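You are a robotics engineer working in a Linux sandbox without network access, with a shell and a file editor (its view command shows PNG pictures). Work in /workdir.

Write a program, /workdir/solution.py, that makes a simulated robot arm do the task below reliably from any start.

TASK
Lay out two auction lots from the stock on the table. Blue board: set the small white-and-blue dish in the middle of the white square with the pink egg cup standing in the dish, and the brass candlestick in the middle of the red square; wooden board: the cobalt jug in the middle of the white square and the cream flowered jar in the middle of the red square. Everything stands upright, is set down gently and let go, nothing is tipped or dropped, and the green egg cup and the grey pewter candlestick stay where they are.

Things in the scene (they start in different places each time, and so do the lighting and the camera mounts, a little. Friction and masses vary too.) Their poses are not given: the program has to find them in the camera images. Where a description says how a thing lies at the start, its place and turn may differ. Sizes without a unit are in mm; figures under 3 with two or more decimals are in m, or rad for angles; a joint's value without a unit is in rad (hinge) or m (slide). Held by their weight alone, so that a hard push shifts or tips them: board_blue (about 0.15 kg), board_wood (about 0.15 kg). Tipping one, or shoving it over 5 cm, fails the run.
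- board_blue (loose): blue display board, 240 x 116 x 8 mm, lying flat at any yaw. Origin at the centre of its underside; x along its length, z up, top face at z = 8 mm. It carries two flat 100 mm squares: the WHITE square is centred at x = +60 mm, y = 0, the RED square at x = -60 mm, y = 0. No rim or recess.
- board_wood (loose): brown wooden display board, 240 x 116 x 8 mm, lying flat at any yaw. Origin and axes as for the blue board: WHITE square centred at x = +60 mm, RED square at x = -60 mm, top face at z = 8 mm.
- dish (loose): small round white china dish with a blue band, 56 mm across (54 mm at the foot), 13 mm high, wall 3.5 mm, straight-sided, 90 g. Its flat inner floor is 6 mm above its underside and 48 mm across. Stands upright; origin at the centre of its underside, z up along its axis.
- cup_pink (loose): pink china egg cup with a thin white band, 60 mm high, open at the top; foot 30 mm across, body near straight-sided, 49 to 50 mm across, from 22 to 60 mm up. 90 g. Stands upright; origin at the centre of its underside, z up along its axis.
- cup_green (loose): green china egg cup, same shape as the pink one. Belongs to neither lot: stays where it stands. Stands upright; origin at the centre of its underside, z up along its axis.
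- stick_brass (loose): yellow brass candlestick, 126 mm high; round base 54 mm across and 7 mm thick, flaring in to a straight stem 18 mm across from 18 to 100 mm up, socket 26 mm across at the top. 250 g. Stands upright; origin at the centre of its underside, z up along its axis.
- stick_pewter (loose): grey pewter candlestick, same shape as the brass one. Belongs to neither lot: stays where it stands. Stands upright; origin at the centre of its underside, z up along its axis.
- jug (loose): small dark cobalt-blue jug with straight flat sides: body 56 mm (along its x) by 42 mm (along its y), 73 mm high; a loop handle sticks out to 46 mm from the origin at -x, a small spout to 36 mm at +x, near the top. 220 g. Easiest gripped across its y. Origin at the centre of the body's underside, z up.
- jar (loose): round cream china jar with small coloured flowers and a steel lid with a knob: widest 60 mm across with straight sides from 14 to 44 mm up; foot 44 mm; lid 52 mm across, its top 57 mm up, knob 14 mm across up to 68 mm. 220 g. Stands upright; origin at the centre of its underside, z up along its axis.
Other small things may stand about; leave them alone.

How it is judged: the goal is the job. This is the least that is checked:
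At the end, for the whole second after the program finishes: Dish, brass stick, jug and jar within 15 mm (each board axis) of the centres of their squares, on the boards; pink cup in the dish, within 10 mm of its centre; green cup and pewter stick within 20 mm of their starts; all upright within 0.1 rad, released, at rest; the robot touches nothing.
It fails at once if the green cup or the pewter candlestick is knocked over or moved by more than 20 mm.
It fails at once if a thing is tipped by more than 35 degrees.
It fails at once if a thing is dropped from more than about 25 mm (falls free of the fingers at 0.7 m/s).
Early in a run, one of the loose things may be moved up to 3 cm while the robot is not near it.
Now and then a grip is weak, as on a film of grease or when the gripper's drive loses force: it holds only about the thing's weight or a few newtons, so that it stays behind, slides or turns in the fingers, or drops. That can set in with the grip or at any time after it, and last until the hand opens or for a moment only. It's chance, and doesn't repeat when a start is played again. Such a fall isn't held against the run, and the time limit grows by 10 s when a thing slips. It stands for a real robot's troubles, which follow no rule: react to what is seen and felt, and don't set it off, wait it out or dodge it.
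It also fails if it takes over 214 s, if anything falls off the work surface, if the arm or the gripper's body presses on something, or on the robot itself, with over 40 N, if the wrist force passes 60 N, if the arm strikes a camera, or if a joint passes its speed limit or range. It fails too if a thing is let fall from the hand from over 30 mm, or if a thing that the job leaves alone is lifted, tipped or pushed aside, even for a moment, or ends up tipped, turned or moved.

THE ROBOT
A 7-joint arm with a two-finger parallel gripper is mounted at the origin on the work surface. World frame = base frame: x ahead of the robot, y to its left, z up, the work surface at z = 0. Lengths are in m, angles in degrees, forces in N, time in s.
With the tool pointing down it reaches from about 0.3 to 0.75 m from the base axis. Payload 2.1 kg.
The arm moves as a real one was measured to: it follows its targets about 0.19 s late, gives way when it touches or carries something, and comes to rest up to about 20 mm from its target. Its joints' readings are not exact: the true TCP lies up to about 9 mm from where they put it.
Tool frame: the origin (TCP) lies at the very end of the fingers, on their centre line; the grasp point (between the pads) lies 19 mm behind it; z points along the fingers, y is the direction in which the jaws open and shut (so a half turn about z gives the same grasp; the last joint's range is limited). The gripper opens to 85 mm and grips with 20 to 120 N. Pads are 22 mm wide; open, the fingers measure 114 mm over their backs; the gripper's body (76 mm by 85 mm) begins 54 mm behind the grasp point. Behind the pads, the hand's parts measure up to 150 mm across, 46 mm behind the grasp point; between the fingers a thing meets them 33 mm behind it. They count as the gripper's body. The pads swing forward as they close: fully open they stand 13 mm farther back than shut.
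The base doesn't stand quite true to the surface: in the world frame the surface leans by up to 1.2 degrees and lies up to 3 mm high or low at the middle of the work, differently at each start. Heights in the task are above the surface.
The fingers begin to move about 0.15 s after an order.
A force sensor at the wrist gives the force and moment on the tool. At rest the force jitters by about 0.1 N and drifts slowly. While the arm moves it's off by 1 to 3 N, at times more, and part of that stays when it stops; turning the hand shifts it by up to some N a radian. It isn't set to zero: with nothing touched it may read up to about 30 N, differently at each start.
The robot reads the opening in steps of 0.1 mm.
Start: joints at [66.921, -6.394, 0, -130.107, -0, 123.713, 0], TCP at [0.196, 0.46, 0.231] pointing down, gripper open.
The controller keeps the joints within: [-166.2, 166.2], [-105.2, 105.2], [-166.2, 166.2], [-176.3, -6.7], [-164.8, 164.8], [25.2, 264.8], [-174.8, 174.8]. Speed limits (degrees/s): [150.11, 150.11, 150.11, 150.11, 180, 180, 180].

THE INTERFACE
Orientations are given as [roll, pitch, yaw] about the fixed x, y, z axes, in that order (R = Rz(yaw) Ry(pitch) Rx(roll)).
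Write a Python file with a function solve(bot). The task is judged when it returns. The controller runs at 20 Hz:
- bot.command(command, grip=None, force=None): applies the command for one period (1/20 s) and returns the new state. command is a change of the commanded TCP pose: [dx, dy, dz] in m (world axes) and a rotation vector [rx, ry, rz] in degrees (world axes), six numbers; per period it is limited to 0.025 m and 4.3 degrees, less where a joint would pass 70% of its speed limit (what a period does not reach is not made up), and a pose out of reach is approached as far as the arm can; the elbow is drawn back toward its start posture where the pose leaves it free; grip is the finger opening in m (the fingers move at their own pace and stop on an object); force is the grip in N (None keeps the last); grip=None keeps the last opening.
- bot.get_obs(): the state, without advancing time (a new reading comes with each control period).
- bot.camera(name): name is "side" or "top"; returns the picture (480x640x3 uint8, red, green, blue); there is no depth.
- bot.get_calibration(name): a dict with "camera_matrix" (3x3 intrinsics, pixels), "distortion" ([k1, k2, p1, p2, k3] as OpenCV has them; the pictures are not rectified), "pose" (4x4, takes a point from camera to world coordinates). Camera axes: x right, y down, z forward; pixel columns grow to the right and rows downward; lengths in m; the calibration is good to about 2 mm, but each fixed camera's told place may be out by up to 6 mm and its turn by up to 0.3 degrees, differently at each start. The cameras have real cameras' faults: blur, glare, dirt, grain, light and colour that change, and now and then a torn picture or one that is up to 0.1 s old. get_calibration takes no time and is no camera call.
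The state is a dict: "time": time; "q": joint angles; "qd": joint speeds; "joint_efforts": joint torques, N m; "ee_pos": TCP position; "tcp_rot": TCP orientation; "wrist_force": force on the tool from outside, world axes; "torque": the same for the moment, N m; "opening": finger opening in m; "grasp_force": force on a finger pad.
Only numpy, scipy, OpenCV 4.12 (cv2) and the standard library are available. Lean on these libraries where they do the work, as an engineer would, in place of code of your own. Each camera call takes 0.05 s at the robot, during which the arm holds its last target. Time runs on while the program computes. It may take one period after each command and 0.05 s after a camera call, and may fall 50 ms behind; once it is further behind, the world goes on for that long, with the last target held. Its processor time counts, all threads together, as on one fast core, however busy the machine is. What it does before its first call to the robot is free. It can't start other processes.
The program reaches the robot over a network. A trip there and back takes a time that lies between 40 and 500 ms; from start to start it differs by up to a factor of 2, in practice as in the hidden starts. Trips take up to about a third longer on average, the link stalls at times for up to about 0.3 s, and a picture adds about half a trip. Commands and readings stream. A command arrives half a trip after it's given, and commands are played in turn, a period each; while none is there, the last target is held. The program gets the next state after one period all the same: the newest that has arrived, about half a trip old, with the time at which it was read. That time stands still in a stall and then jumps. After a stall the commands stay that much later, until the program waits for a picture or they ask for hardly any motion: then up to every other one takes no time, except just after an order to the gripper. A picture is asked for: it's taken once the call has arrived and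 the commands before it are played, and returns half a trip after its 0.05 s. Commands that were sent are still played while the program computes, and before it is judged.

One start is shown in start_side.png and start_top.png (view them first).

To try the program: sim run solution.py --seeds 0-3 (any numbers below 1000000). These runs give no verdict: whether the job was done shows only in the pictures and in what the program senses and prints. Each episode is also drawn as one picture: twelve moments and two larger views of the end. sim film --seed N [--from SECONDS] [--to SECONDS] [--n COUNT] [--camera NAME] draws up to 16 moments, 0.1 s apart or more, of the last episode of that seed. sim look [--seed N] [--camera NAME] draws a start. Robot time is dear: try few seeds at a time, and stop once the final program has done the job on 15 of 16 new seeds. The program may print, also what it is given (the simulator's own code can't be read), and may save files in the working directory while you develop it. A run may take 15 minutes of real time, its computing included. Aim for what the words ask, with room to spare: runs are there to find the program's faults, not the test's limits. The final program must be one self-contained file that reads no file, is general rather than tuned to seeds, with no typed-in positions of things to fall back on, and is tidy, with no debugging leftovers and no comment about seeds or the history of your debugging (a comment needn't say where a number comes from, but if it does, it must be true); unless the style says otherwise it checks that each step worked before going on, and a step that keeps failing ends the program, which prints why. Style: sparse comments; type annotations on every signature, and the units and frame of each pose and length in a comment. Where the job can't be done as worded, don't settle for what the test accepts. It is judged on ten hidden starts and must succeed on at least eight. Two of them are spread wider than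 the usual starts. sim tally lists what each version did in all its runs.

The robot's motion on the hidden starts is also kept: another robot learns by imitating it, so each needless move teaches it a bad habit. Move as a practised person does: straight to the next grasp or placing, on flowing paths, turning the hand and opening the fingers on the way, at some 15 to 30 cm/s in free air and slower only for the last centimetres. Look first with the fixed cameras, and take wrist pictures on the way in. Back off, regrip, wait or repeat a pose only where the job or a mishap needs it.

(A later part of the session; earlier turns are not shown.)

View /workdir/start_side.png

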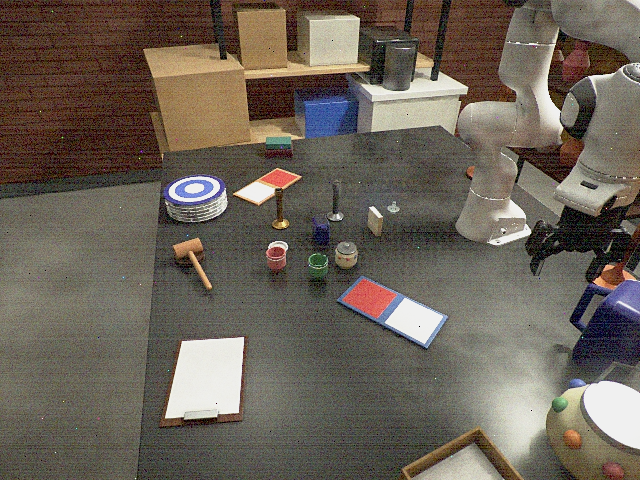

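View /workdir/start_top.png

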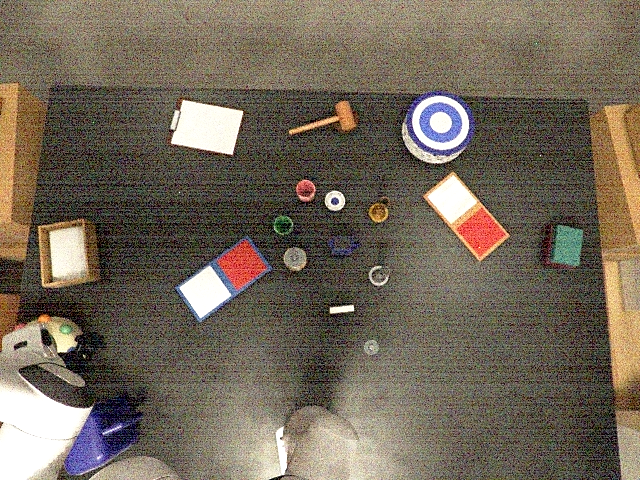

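```bash
cd /workdir; cat > dev/mot.py <<'E'
import numpy as np, pickle, time
from scipy.spatial.transform import Rotation as Rot
def solve(bot):
    L=[];P=[]
    cal={n:bot.get_calibration(n) for n in('top','side')}
    o=bot.get_obs(); c=np.r_[o['ee_pos'],o['tcp_rot'][2]]
    def step(n,g=None):
        nonlocal c,o
        d=n-c; c=n.copy(); o=bot.command([*d[:3],0,0,d[3]],grip=g); L.append((c.copy(),o))
    def go(p,T,g=None,w=14):
        a=c.copy();N=int(T*20)
        for i in range(1,N+1):
            s=i/N;s=s**3*(10-15*s+6*s*s); step(a+(np.array(p)-a)*s,g)
        for i in range(w): step(c)
    def pics():
        for n in cal: P.append((n,bot.camera(n),bot.get_obs(),len(L)))
    pics()
    for p,T,g in [((.5,.3,.18,30),2,.085),((.55,0,.18,0),2,.085),((.55,0,.18,90),1.8,.085),((.55,0,.18,45),1,.06),((.5,-.3,.18,-45),2.2,.07),((.5,-.3,.1,0),1,.04),((.5,-.3,.18,0),.8,.04),((.68,0,.18,-45),2,.075),((.36,.22,.18,10),2.2,.085),((.36,.22,.05,10),1,.085)]:
        go(p,T,g);pics()
    for g in(.085,.056):
        for i in range(10): step(c,g)
        f0=o['wrist_force'][2]
        for i in range(90):
            step(c-[0,0,.001,0])
            if o['wrist_force'][2]-f0>8:break
        for i in range(12): step(c)
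        pics()
        go(c+[0,0,.03,0],.6)
    for k in range(3):
        for i in range(30): step(c+np.eye(4)[k]*.0005)
        for i in range(8): step(c)
        for i in range(30): step(c-np.eye(4)[k]*.0005)
        for i in range(8): step(c)
    pickle.dump(dict(L=L,P=P,cal=cal),open(f'/workdir/data/mot_{time.time():.0f}.pkl','wb'))
E
sim run dev/mot.py --seeds 0; python3 -c "import matplotlib; print(matplotlib.__version__)"
python3 - <<'E'
import pickle,glob,numpy as np,cv2
np.set_printoptions(precision=1,suppress=True,linewidth=200)
d=pickle.load(open(sorted(glob.glob('data/mot*'))[-1],'rb'))
for n,im,o,k in d['P'][2::2]:
    c=d['L'][k-1][0]; print(k,round(o['time'],2),c*[1000,1000,1000,1],(o['ee_pos']-c[:3])*1000,o['tcp_rot'],o['wrist_force'],o['q'],o['opening'])
print()
for i,(c,o) in enumerate(d['L']):
    if i<110 and i%3==0 or i>430 and i%3==0: print(i,round(o['time'],2),c*[1000,1000,1000,1],o['ee_pos']*1000,o['wrist_force'],round(o['opening']*1000,1))
ims=[p[1][...,::-1] for p in d['P'][2:]]
for j,n in enumerate(('top','side')):
    a=ims[j::2]; cv2.imwrite(f'pics/all_{n}.png',np.vstack([np.hstack(a[i:i+3]) for i in range(0,12,3)]))
E
```

View /workdir/pics/all_top.png

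View /workdir/pics/all_side.png

```text
seed 0: ran (54.31 s)
  peaks (forces smoothed over 0.04 s; joint_speed as a share of its limit): {'wrist_N': 19.84, 'joint_speed': 0.47}
seed 0 drawn, picture: /workdir/pics/film_13_0.png
1 run
54 3.58 [500. 300. 180.  30.] [-2.9 -3.7 -2.2] [179.6   0.4  30.2] [  3.5   6.4 -10.9] [  41.1   10.6  -10.5 -117.3    1.9  127.3   -0.6] 0.085028
108 6.88 [550.   0. 180.   0.] [-2.1  1.1 -3.4] [-179.9    1.1   -0.4] [  3.6   6.3 -10.8] [  12.7    6.4  -12.8 -123.1    1.9  128.2   -0.8] 0.085028
158 10.04 [550.   0. 180.  90.] [-2.3  2.6 -4.7] [-178.7   -0.3   87.1] [  3.1   6.4 -10.7] [   3.5    6.4   -3.4 -123.1    0.9  128.2  -87.6] 0.085028
192 12.34 [550.   0. 180.  45.] [-2.3  0.9 -4.7] [-178.9    0.6   44.1] [  3.8   6.4 -10.9] [   3.2    6.4   -3.3 -123.1    0.9  128.2  -44.7] 0.059972
250 15.83 [ 500. -300.  180.  -45.] [-2.3  0.8 -2.7] [179.8  -0.3 -45.7] [  3.7   5.8 -10.7] [ -20.1   10.6  -11.3 -117.6    2.3  128.2   13.2] 0.069948
284 18.2 [ 500. -300.  100.    0.] [-0.2  3.  -3.3] [-179.4    0.9   -2.8] [  3.7   6.2 -10.9] [ -28.    18.6   -2.8 -119.     1.5  136.4  -29. ] 0.04002
314 20.32 [ 500. -300.  180.    0.] [ 5.3  0.3 -1.7] [180.   -0.8  -2.5] [  3.8   6.3 -10.6] [ -28.8   11.1   -2.  -116.6    1.   128.4  -29. ] 0.04002
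368 23.73 [680.   0. 180. -45.] [-0.5 -0.3 -2.9] [-179.2   -0.2  -46. ] [  3.6   5.6 -10.7] [ -2.9  26.5   3.2 -93.8  -1.2 121.1  46.6] 0.075052
426 27.43 [360. 220. 180.  10.] [ 1.5  0.4 -1.3] [179.4   1.3   7.4] [  4.    6.3 -10.8] [  21.3  -14.2   10.1 -146.5    3.2  130.9   21.5] 0.085028
460 29.95 [360. 220.  50.  10.] [-3.3 -3.  -1.2] [-180.     1.2    8.8] [  3.7   6.3 -10.9] [  25.     2.9    6.  -152.2    0.4  154.1   22. ] 0.085028
552 35.33 [360. 220. -20.  10.] [ 1.9  0.2 20.3] [-179.4   -0.6    8.8] [1.5 4.6 3.2] [  29.5   11.9    1.6 -152.     0.1  164.6   22.2] 0.085028
630 39.83 [360. 220. -20.  10.] [ 7.   2.7 27.6] [-179.3   -1.2    8.9] [0.8 4.3 8.7] [  30.1   10.9    1.  -151.7    0.1  164.    22.2] 0.056028

0 0.6 [195.9 459.6 228.5  66.9] [195.9 459.7 228.5] [  3.3   6.3 -10.8] 85.4
3 0.72 [198.5 458.3 228.1  66.6] [195.8 459.7 228.5] [  3.4   6.4 -10.7] 85.4
6 0.88 [208.2 453.2 226.6  65.4] [195.9 459.7 228.5] [  3.3   6.4 -10.8] 85.0
9 1.04 [227.3 443.1 223.5  63.1] [196.1 459.6 228.6] [  3.1   6.6 -10.6] 85.0
12 1.19 [256.  428.1 218.9  59.6] [200.1 457.8 228.5] [  2.7   6.9 -10.8] 85.0
15 1.33 [292.4 409.  213.1  55.2] [212.1 451.6 227.4] [  1.9   7.1 -10.9] 85.0
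18 1.48 [333.7 387.3 206.5  50.2] [234.6 438.7 224.5] [  2.9   7.1 -10.4] 85.0
21 1.64 [376.3 365.  199.8  45. ] [268.8 420.1 219.7] [ 3.5  7.  -9.4] 85.0
24 1.78 [416.3 343.9 193.4  40.2] [304.8 398.9 213. ] [  2.1   7.3 -10.9] 85.0
27 1.94 [450.4 326.  187.9  36. ] [347.  371.5 204.4] [  4.5   6.2 -11.3] 85.0
30 2.09 [476.  312.6 183.8  32.9] [387.8 346.8 198.3] [  3.8   6.3 -11. ] 85.0
33 2.23 [491.9 304.2 181.3  31. ] [421.4 327.6 193.6] [  3.4   5.8 -10.5] 85.0
36 2.4 [498.9 300.6 180.2  30.1] [457.1 309.2 187.3] [  4.2   6.  -11.4] 85.0
39 2.55 [500. 300. 180.  30.] [478.8 299.5 182.5] [  4.1   6.  -11. ] 85.0
42 2.69 [500. 300. 180.  30.] [491.3 294.7 179.3] [  3.8   6.1 -11.1] 85.0
45 2.84 [500. 300. 180.  30.] [497.1 293.1 177.9] [  3.9   6.1 -11. ] 85.0
48 3.0 [500. 300. 180.  30.] [497.6 294.4 178. ] [  3.6   6.1 -10.8] 85.0
51 3.12 [500. 300. 180.  30.] [497.3 295.5 178.1] [  3.8   6.5 -11.1] 85.0
54 3.92 [500. 300. 180.  30.] [497.  296.5 177.8] [  3.5   6.4 -11. ] 85.0
57 4.06 [500.4 297.4 180.   29.7] [497.  296.5 177.8] [  3.5   6.4 -10.8] 85.0
60 4.22 [502.  287.8 180.   28.8] [497.  296.6 177.8] [  3.7   6.5 -10.7] 85.0
63 4.36 [505.2 268.9 180.   26.9] [497.3 295.9 177.7] [  3.3   6.6 -11.2] 85.0
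66 4.49 [509.9 240.7 180.   24.1] [499.6 292.  177.6] [  3.4   7.2 -11. ] 85.0
69 4.66 [515.9 204.8 180.   20.5] [506.7 278.9 177.3] [  3.7   6.7 -10.7] 85.0
72 4.82 [522.7 164.  180.   16.4] [514.5 254.7 175. ] [  3.8   6.9 -11.2] 85.0
75 4.97 [529.7 122.1 180.   12.2] [521.3 220.4 173.9] [  4.    6.7 -10.5] 85.0
78 5.12 [536.2  82.6 180.    8.3] [528.2 179.3 174.8] [  3.    6.5 -11.3] 85.0
81 5.27 [541.8  48.9 180.    4.9] [534.4 135.8 176.1] [  4.4   5.1 -10.8] 85.0
84 5.41 [546.1  23.7 180.    2.4] [539.4  96.3 176.9] [  3.2   6.6 -11.6] 85.0
87 5.57 [548.7   8.  180.    0.8] [544.1  57.6 177.3] [  3.5   5.1 -10.3] 85.0
90 5.72 [549.8   1.1 180.    0.1] [546.6  29.1 177.4] [  4.2   4.8 -10.3] 85.0
93 5.87 [550.   0. 180.   0.] [547.5  10.5 177.5] [  4.    5.1 -10.5] 85.0
96 6.01 [550.   0. 180.   0.] [547.7   1.1 177.6] [  3.8   6.1 -10.7] 85.0
99 6.17 [550.   0. 180.   0.] [547.8  -1.5 177.5] [  3.6   6.  -10.9] 85.0
102 6.29 [550.   0. 180.   0.] [547.8  -0.4 177.3] [  3.6   6.  -10.9] 85.0
105 6.47 [550.   0. 180.   0.] [547.8   0.9 177.1] [  3.6   6.2 -10.7] 85.0
108 7.22 [550.   0. 180.   0.] [547.9   1.2 176.6] [  3.6   6.3 -10.8] 85.0
432 28.07 [360.  220.  149.4  10. ] [361.4 220.5 178.6] [  3.9   6.3 -10.4] 85.0
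435 28.23 [360. 220. 115.  10.] [361.3 220.6 176.2] [  3.6   6.3 -10. ] 85.0
438 28.37 [360.  220.   80.6  10. ] [360.7 220.5 164.4] [ 3.4  6.6 -9.3] 85.0
441 28.42 [360.  220.   57.5  10. ] [360.5 220.3 156.9] [ 2.8  6.1 -9.1] 85.0
444 28.42 [360.  220.   50.2  10. ] [360.5 220.3 156.9] [ 2.8  6.1 -9.1] 85.0
447 28.8 [360. 220.  50.  10.] [356.  216.6  79.8] [  3.8   5.9 -11.9] 85.0
450 28.98 [360. 220.  50.  10.] [357.  216.9  70.2] [  4.2   6.7 -10.2] 85.0
453 29.11 [360. 220.  50.  10.] [358.6 217.8  61.6] [  3.9   6.4 -10.4] 85.0
456 29.25 [360. 220.  50.  10.] [357.5 217.4  52.5] [  3.5   6.2 -11.2] 85.0
459 29.43 [360. 220.  50.  10.] [356.6 216.9  48.8] [  3.7   6.3 -11. ] 85.0
462 30.56 [360. 220.  50.  10.] [356.7 217.   48.8] [  3.6   6.3 -10.8] 85.0
465 30.71 [360. 220.  50.  10.] [356.7 217.   48.8] [  3.7   6.3 -10.9] 85.0
468 30.85 [360. 220.  50.  10.] [356.7 216.9  48.8] [  3.9   6.4 -10.7] 85.0
471 30.98 [360. 220.  48.  10.] [356.8 216.9  48.9] [  3.6   6.2 -10.7] 85.0
474 31.15 [360. 220.  45.  10.] [356.7 216.9  48.8] [  3.8   6.2 -10.6] 85.0
477 31.3 [360. 220.  42.  10.] [357.1 217.   48.9] [  3.8   6.4 -10.6] 85.0
480 31.45 [360. 220.  39.  10.] [357.6 217.3  48.3] [  3.7   6.2 -10.4] 85.0
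483 31.61 [360. 220.  36.  10.] [357.7 217.4  45.7] [  3.7   6.3 -10.5] 85.0
486 31.74 [360. 220.  33.  10.] [357.6 217.4  42.7] [  3.7   6.5 -10.5] 85.0
489 31.82 [360. 220.  30.  10.] [357.5 217.4  41.1] [  4.    6.3 -10.5] 85.0
492 32.05 [360. 220.  27.  10.] [357.3 217.2  36.3] [  3.7   6.4 -10.6] 85.0
495 32.2 [360. 220.  24.  10.] [356.9 217.   34.3] [  3.7   6.2 -10.8] 85.0
498 32.34 [360. 220.  21.  10.] [357.  217.1  33.1] [  3.8   6.2 -10.7] 85.0
501 32.5 [360. 220.  18.  10.] [357.2 217.1  30.8] [  3.7   6.6 -10.5] 85.0
504 32.64 [360. 220.  15.  10.] [357.  217.1  27.9] [  3.8   5.9 -10.3] 85.0
507 32.81 [360. 220.  12.  10.] [356.7 216.9  24.3] [  3.6   6.2 -10.5] 85.0
510 32.96 [360. 220.   9.  10.] [356.5 216.7  21.2] [  3.9   6.1 -10.8] 85.0
513 33.1 [360. 220.   6.  10.] [356.3 216.6  18.4] [  3.7   6.5 -10.3] 85.0
516 33.24 [360. 220.   3.  10.] [356.1 216.5  15.6] [  4.1   6.3 -10.8] 85.0
519 33.41 [360. 220.  -0.  10.] [355.8 216.3  12.3] [  3.9   6.2 -10.7] 85.0
522 33.55 [360. 220.  -3.  10.] [355.5 216.1   9.6] [  3.7   6.2 -10.8] 85.0
525 33.71 [360. 220.  -6.  10.] [355.2 215.9   6.4] [  3.8   6.3 -10.6] 85.0
528 33.86 [360. 220.  -9.  10.] [355.1 215.9   3.5] [  4.    6.1 -10.4] 85.0
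531 33.98 [360. 220. -12.  10.] [355.2 216.    1.2] [ 1.7  4.9 -2.9] 85.0
534 34.16 [360. 220. -15.  10.] [356.7 216.9   1.2] [ 3.   5.6 -6.2] 85.0
537 34.31 [360. 220. -18.  10.] [357.6 217.5   1. ] [ 2.5  5.5 -3.8] 85.0
540 34.45 [360. 220. -20.  10.] [358.5 218.1   0.8] [ 2.2  5.  -1.8] 85.0
543 34.6 [360. 220. -20.  10.] [359.5 218.7   0.6] [1.9 4.9 0.4] 85.0
546 34.75 [360. 220. -20.  10.] [360.6 219.4   0.5] [1.8 4.9 2.6] 85.0
549 34.91 [360. 220. -20.  10.] [361.6 220.    0.3] [1.5 4.8 3.4] 85.0
552 35.66 [360.  220.  -19.8  10. ] [361.9 220.2   0.3] [1.6 4.7 3.2] 85.0
555 35.79 [360.  220.  -13.7  10. ] [361.9 220.2   0.3] [1.5 4.8 3.3] 85.0
558 35.95 [360.  220.   -0.4  10. ] [361.9 220.2   0.3] [1.4 4.6 3.3] 85.0
561 36.11 [360.  220.    8.9  10. ] [362.3 220.4   0.5] [ 2.1  5.1 -0.7] 85.0
564 36.26 [360. 220.  10.  10.] [362.8 220.6   0.8] [ 3.1  5.9 -7.8] 85.0
567 36.41 [360. 220.  10.  10.] [362.  220.    1.2] [  3.5   6.5 -11.2] 85.0
570 36.55 [360. 220.  10.  10.] [361.8 219.7   2.5] [  3.9   6.2 -10.6] 85.0
573 36.69 [360. 220.  10.  10.] [362.  219.8   3.4] [  3.7   6.5 -10.8] 85.0
576 36.86 [360. 220.  10.  10.] [362.1 219.8   3.6] [  3.6   6.2 -10.6] 85.0
579 37.01 [360. 220.  10.  10.] [362.1 219.8   3.7] [  3.7   6.3 -10.8] 85.0
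582 37.15 [360. 220.  10.  10.] [362.1 219.8   3.6] [  3.6   6.2 -10.6] 85.0
585 37.31 [360. 220.  10.  10.] [362.1 219.8   3.6] [ 3.1  6.2 -5.9] 77.3
588 37.46 [360. 220.   9.  10.] [365.5 223.    9.4] [ 4.1  6.4 -8. ] 56.8
591 37.6 [360. 220.   6.  10.] [365.  222.2   9.7] [ 3.8  6.5 -9.6] 56.0
594 37.73 [360. 220.   3.  10.] [365.1 222.    9.6] [ 3.6  6.5 -9.1] 56.0
597 37.91 [360. 220.  -0.  10.] [365.  222.    9.6] [ 3.8  6.4 -8.5] 56.0
600 38.03 [360. 220.  -3.  10.] [364.9 221.9   9.4] [ 4.1  6.9 -7.5] 56.0
603 38.21 [360. 220.  -6.  10.] [364.8 221.7   9.1] [ 4.5  6.8 -5.6] 56.0
606 38.36 [360. 220.  -9.  10.] [364.7 221.6   8.9] [ 4.7  6.9 -4.1] 56.0
609 38.5 [360. 220. -12.  10.] [364.7 221.6   8.7] [ 4.3  6.6 -2. ] 56.0
612 38.66 [360. 220. -15.  10.] [364.9 221.8   8.4] [3.  6.1 0.7] 56.0
615 38.8 [360. 220. -18.  10.] [365.  221.9   8.3] [2.2 5.3 3.1] 56.0
618 38.92 [360. 220. -20.  10.] [365.1 221.9   8.1] [1.2 4.6 5.4] 56.0
621 39.1 [360. 220. -20.  10.] [365.7 222.2   7.9] [0.8 4.7 7.7] 56.0
624 39.24 [360. 220. -20.  10.] [366.7 222.6   7.6] [0.6 4.3 8.9] 56.0
627 39.4 [360. 220. -20.  10.] [367.  222.7   7.6] [0.7 4.2 8.7] 56.0
630 40.17 [360.  220.  -19.8  10. ] [367.  222.7   7.6] [0.9 4.3 8.8] 56.0
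633 40.33 [360.  220.  -13.7  10. ] [367.  222.7   7.6] [0.7 4.1 8.7] 56.0
636 40.47 [360.  220.   -0.4  10. ] [367.1 222.7   7.7] [0.8 4.4 8.7] 56.0
639 40.62 [360.  220.    8.9  10. ] [367.2 222.7   7.8] [0.9 4.3 6.3] 56.0
642 40.77 [360. 220.  10.  10.] [367.7 223.    8.6] [ 2.2  5.3 -1.8] 56.0
645 40.92 [360. 220.  10.  10.] [367.4 222.7   9.3] [ 4.   6.8 -7.7] 56.0
648 41.07 [360. 220.  10.  10.] [367.1 222.5   9.3] [ 4.3  6.7 -7.2] 56.0
651 41.23 [360. 220.  10.  10.] [367.1 222.5   9.3] [ 4.3  6.8 -7.2] 56.0
654 41.38 [360. 220.  10.  10.] [367.1 222.6   9.3] [ 4.1  6.8 -7.2] 56.0
657 41.52 [361. 220.  10.  10.] [367.1 222.5   9.3] [ 4.3  6.9 -7.3] 56.0
660 41.67 [362.5 220.   10.   10. ] [367.1 222.5   9.3] [ 4.2  6.7 -7.3] 56.0
663 41.83 [364. 220.  10.  10.] [367.2 222.5   9.3] [ 4.   7.  -7.3] 56.0
666 41.98 [365.5 220.   10.   10. ] [367.3 222.4   9.3] [ 3.9  6.8 -7.7] 56.0
669 42.11 [367. 220.  10.  10.] [367.4 222.    9.4] [ 3.6  6.7 -8. ] 56.0
672 42.27 [368.5 220.   10.   10. ] [367.8 221.5   9.6] [ 3.7  6.5 -8.5] 56.0
675 42.42 [370. 220.  10.  10.] [368.1 220.9   9.7] [ 3.5  6.4 -9.2] 56.0
678 42.57 [371.5 220.   10.   10. ] [368.6 220.4   9.8] [ 3.4  6.2 -9.9] 56.0
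681 42.72 [373. 220.  10.  10.] [369.  219.9  10. ] [  3.8   6.3 -10.7] 56.0
684 42.85 [374.5 220.   10.   10. ] [369.7 219.5  10.2] [  3.9   6.4 -10.6] 56.0
687 43.01 [375. 220.  10.  10.] [371.  219.5  10.6] [  3.6   6.3 -10.6] 56.0
690 43.17 [375. 220.  10.  10.] [372.4 219.8  10.7] [  4.    6.3 -10.7] 56.0
693 43.32 [375. 220.  10.  10.] [373.5 220.   10.6] [  3.7   6.3 -10.6] 56.0
696 43.48 [373.5 220.   10.   10. ] [373.7 220.1  10.4] [  3.7   6.4 -10.7] 56.0
699 43.61 [372. 220.  10.  10.] [373.7 220.   10.3] [  3.5   6.3 -10.6] 56.0
702 43.76 [370.5 220.   10.   10. ] [373.6 220.   10.3] [  3.6   6.5 -10.7] 56.0
705 43.88 [369. 220.  10.  10.] [373.6 220.   10.3] [  3.7   6.3 -10.7] 56.0
708 44.08 [367.5 220.   10.   10. ] [373.5 220.   10.2] [  3.7   6.3 -10.7] 56.0
711 44.21 [366. 220.  10.  10.] [373.5 219.9  10.2] [  3.5   6.3 -10.8] 56.0
714 44.38 [364.5 220.   10.   10. ] [373.4 219.9  10.2] [  3.7   6.2 -10.8] 56.0
717 44.52 [363. 220.  10.  10.] [373.1 220.1  10.1] [  3.9   6.4 -10.7] 56.0
720 44.67 [361.5 220.   10.   10. ] [372.5 220.4  10. ] [ 3.9  6.1 -9.6] 56.0
723 44.82 [360. 220.  10.  10.] [372.2 220.7   9.9] [ 4.   6.1 -8.8] 56.0
726 44.96 [360. 220.  10.  10.] [371.9 221.    9.8] [ 4.2  6.  -8.2] 56.0
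729 45.12 [360. 220.  10.  10.] [371.4 221.4   9.7] [ 4.3  5.8 -7.2] 56.0
732 45.26 [360.  220.5  10.   10. ] [371.1 221.7   9.7] [ 4.3  5.8 -7.1] 56.0
735 45.41 [360. 222.  10.  10.] [371.  221.8   9.7] [ 4.3  5.9 -7. ] 56.0
738 45.56 [360.  223.5  10.   10. ] [371.  221.8   9.7] [ 4.2  5.6 -7. ] 56.0
741 45.72 [360. 225.  10.  10.] [370.7 222.4   9.7] [ 4.1  5.9 -6.7] 56.0
744 45.84 [360.  226.5  10.   10. ] [370.2 223.1   9.7] [ 3.9  5.6 -6.6] 56.0
747 46.02 [360. 228.  10.  10.] [369.7 224.1   9.8] [ 3.9  5.6 -6.7] 56.0
750 46.16 [360.  229.5  10.   10. ] [369.1 224.9   9.8] [ 3.9  5.6 -6.7] 56.0
753 46.3 [360. 231.  10.  10.] [368.5 225.9   9.8] [ 4.   5.4 -6.8] 56.0
756 46.48 [360.  232.5  10.   10. ] [367.8 227.2   9.8] [ 3.9  5.5 -6.9] 56.0
759 46.61 [360. 234.  10.  10.] [367.2 228.1   9.8] [ 4.2  5.4 -6.7] 56.0
762 46.77 [360. 235.  10.  10.] [366.6 229.2   9.8] [ 3.9  5.6 -6.6] 56.0
765 46.92 [360. 235.  10.  10.] [366.  230.2   9.8] [ 4.   5.7 -6.6] 56.0
768 47.08 [360. 235.  10.  10.] [365.4 231.3   9.9] [ 3.8  5.6 -7.1] 56.0
771 47.23 [360. 234.  10.  10.] [365.  232.    9.9] [ 4.   5.8 -7.3] 56.0
774 47.38 [360.  232.5  10.   10. ] [365.  232.1   9.9] [ 3.8  6.  -7.2] 56.0
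777 47.52 [360. 231.  10.  10.] [365.  232.1   9.9] [ 4.   5.9 -7.3] 56.0
780 47.67 [360.  229.5  10.   10. ] [365.  232.1   9.9] [ 4.   5.8 -7.2] 56.0
783 47.81 [360. 228.  10.  10.] [365.  232.1   9.9] [ 4.1  5.8 -7.1] 56.0
786 47.97 [360.  226.5  10.   10. ] [365.  232.1   9.9] [ 3.9  5.8 -7.2] 56.0
789 48.12 [360. 225.  10.  10.] [365.  232.    9.9] [ 3.6  6.3 -7.2] 56.0
792 48.24 [360.  223.5  10.   10. ] [365.  231.9   9.9] [ 3.4  6.6 -7.2] 56.0
795 48.42 [360. 222.  10.  10.] [365.3 231.5   9.9] [ 3.4  6.7 -7.3] 56.0
798 48.54 [360.  220.5  10.   10. ] [365.7 230.9   9.9] [ 3.3  6.5 -7.2] 56.0
801 48.72 [360. 220.  10.  10.] [366.3 229.9   9.9] [ 3.6  6.5 -6.9] 56.0
804 48.88 [360. 220.  10.  10.] [366.7 228.9   9.8] [ 3.5  6.9 -6.7] 56.0
807 49.02 [360. 220.  10.  10.] [367.1 228.    9.8] [ 3.8  6.8 -6.7] 56.0
810 49.17 [360.  220.   11.5  10. ] [367.1 227.9   9.8] [ 3.6  6.9 -6.7] 56.0
813 49.33 [360. 220.  13.  10.] [367.1 227.9   9.8] [ 3.7  6.9 -6.8] 56.0
816 49.44 [360.  220.   14.5  10. ] [367.1 227.9   9.9] [ 3.9  6.7 -7.6] 56.0
819 49.62 [360. 220.  16.  10.] [367.1 227.7  10. ] [ 4.1  6.7 -9. ] 56.0
822 49.76 [360.  220.   17.5  10. ] [367.  227.3  10.1] [ 4.   6.5 -9.5] 56.0
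825 49.92 [360. 220.  19.  10.] [366.5 226.9  10.2] [  4.2   6.5 -10.2] 56.0
828 50.07 [360.  220.   20.5  10. ] [365.6 226.3  10.3] [  3.9   6.5 -10.9] 56.0
831 50.23 [360. 220.  22.  10.] [365.1 226.   11.2] [  3.7   6.3 -10.8] 56.0
834 50.38 [360.  220.   23.5  10. ] [365.2 226.   12.8] [  4.    6.3 -10.7] 56.0
837 50.52 [360. 220.  25.  10.] [365.3 226.   14.5] [  3.5   6.3 -11.2] 56.0
840 50.66 [360. 220.  25.  10.] [365.3 226.1  15.9] [  3.8   6.5 -10.8] 56.0
843 50.73 [360. 220.  25.  10.] [365.3 226.   16.7] [  3.7   6.3 -10.6] 56.0
846 50.98 [360.  220.   24.5  10. ] [365.3 226.   18.6] [  3.7   6.3 -10.8] 56.0
849 51.12 [360. 220.  23.  10.] [365.2 226.   18.8] [  3.5   6.1 -10.6] 56.0
852 51.27 [360.  220.   21.5  10. ] [365.  225.8  18.6] [  3.6   6.3 -10.7] 56.0
855 51.42 [360. 220.  20.  10.] [364.6 225.6  18.4] [  3.7   6.3 -10.8] 56.0
858 51.57 [360.  220.   18.5  10. ] [363.9 225.2  18.1] [  3.8   6.5 -10.8] 56.0
861 51.73 [360. 220.  17.  10.] [363.3 224.7  17.7] [  3.7   6.1 -10.7] 56.0
864 51.88 [360.  220.   15.5  10. ] [362.7 224.4  17.3] [  3.7   6.2 -10.8] 56.0
867 52.01 [360. 220.  14.  10.] [362.2 224.   17.1] [  3.9   6.  -10.7] 56.0
870 52.17 [360.  220.   12.5  10. ] [361.5 223.6  16.7] [  3.7   6.2 -10.9] 56.0
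873 52.32 [360. 220.  11.  10.] [361.  223.3  16.1] [  3.7   6.  -10.9] 56.0
876 52.48 [360. 220.  10.  10.] [360.2 222.8  14.8] [  3.8   6.  -10.5] 56.0
879 52.62 [360. 220.  10.  10.] [359.3 222.2  13.4] [  3.9   6.2 -10.7] 56.0
882 52.77 [360. 220.  10.  10.] [358.4 221.6  11.9] [  4.    6.4 -11. ] 56.0
Traceback (most recent call last):
  File "<string>", line 1, in <module>
    import matplotlib; print(matplotlib.__version__)
    ^^^^^^^^^^^^^^^^^
ModuleNotFoundError: No module named 'matplotlib'
```

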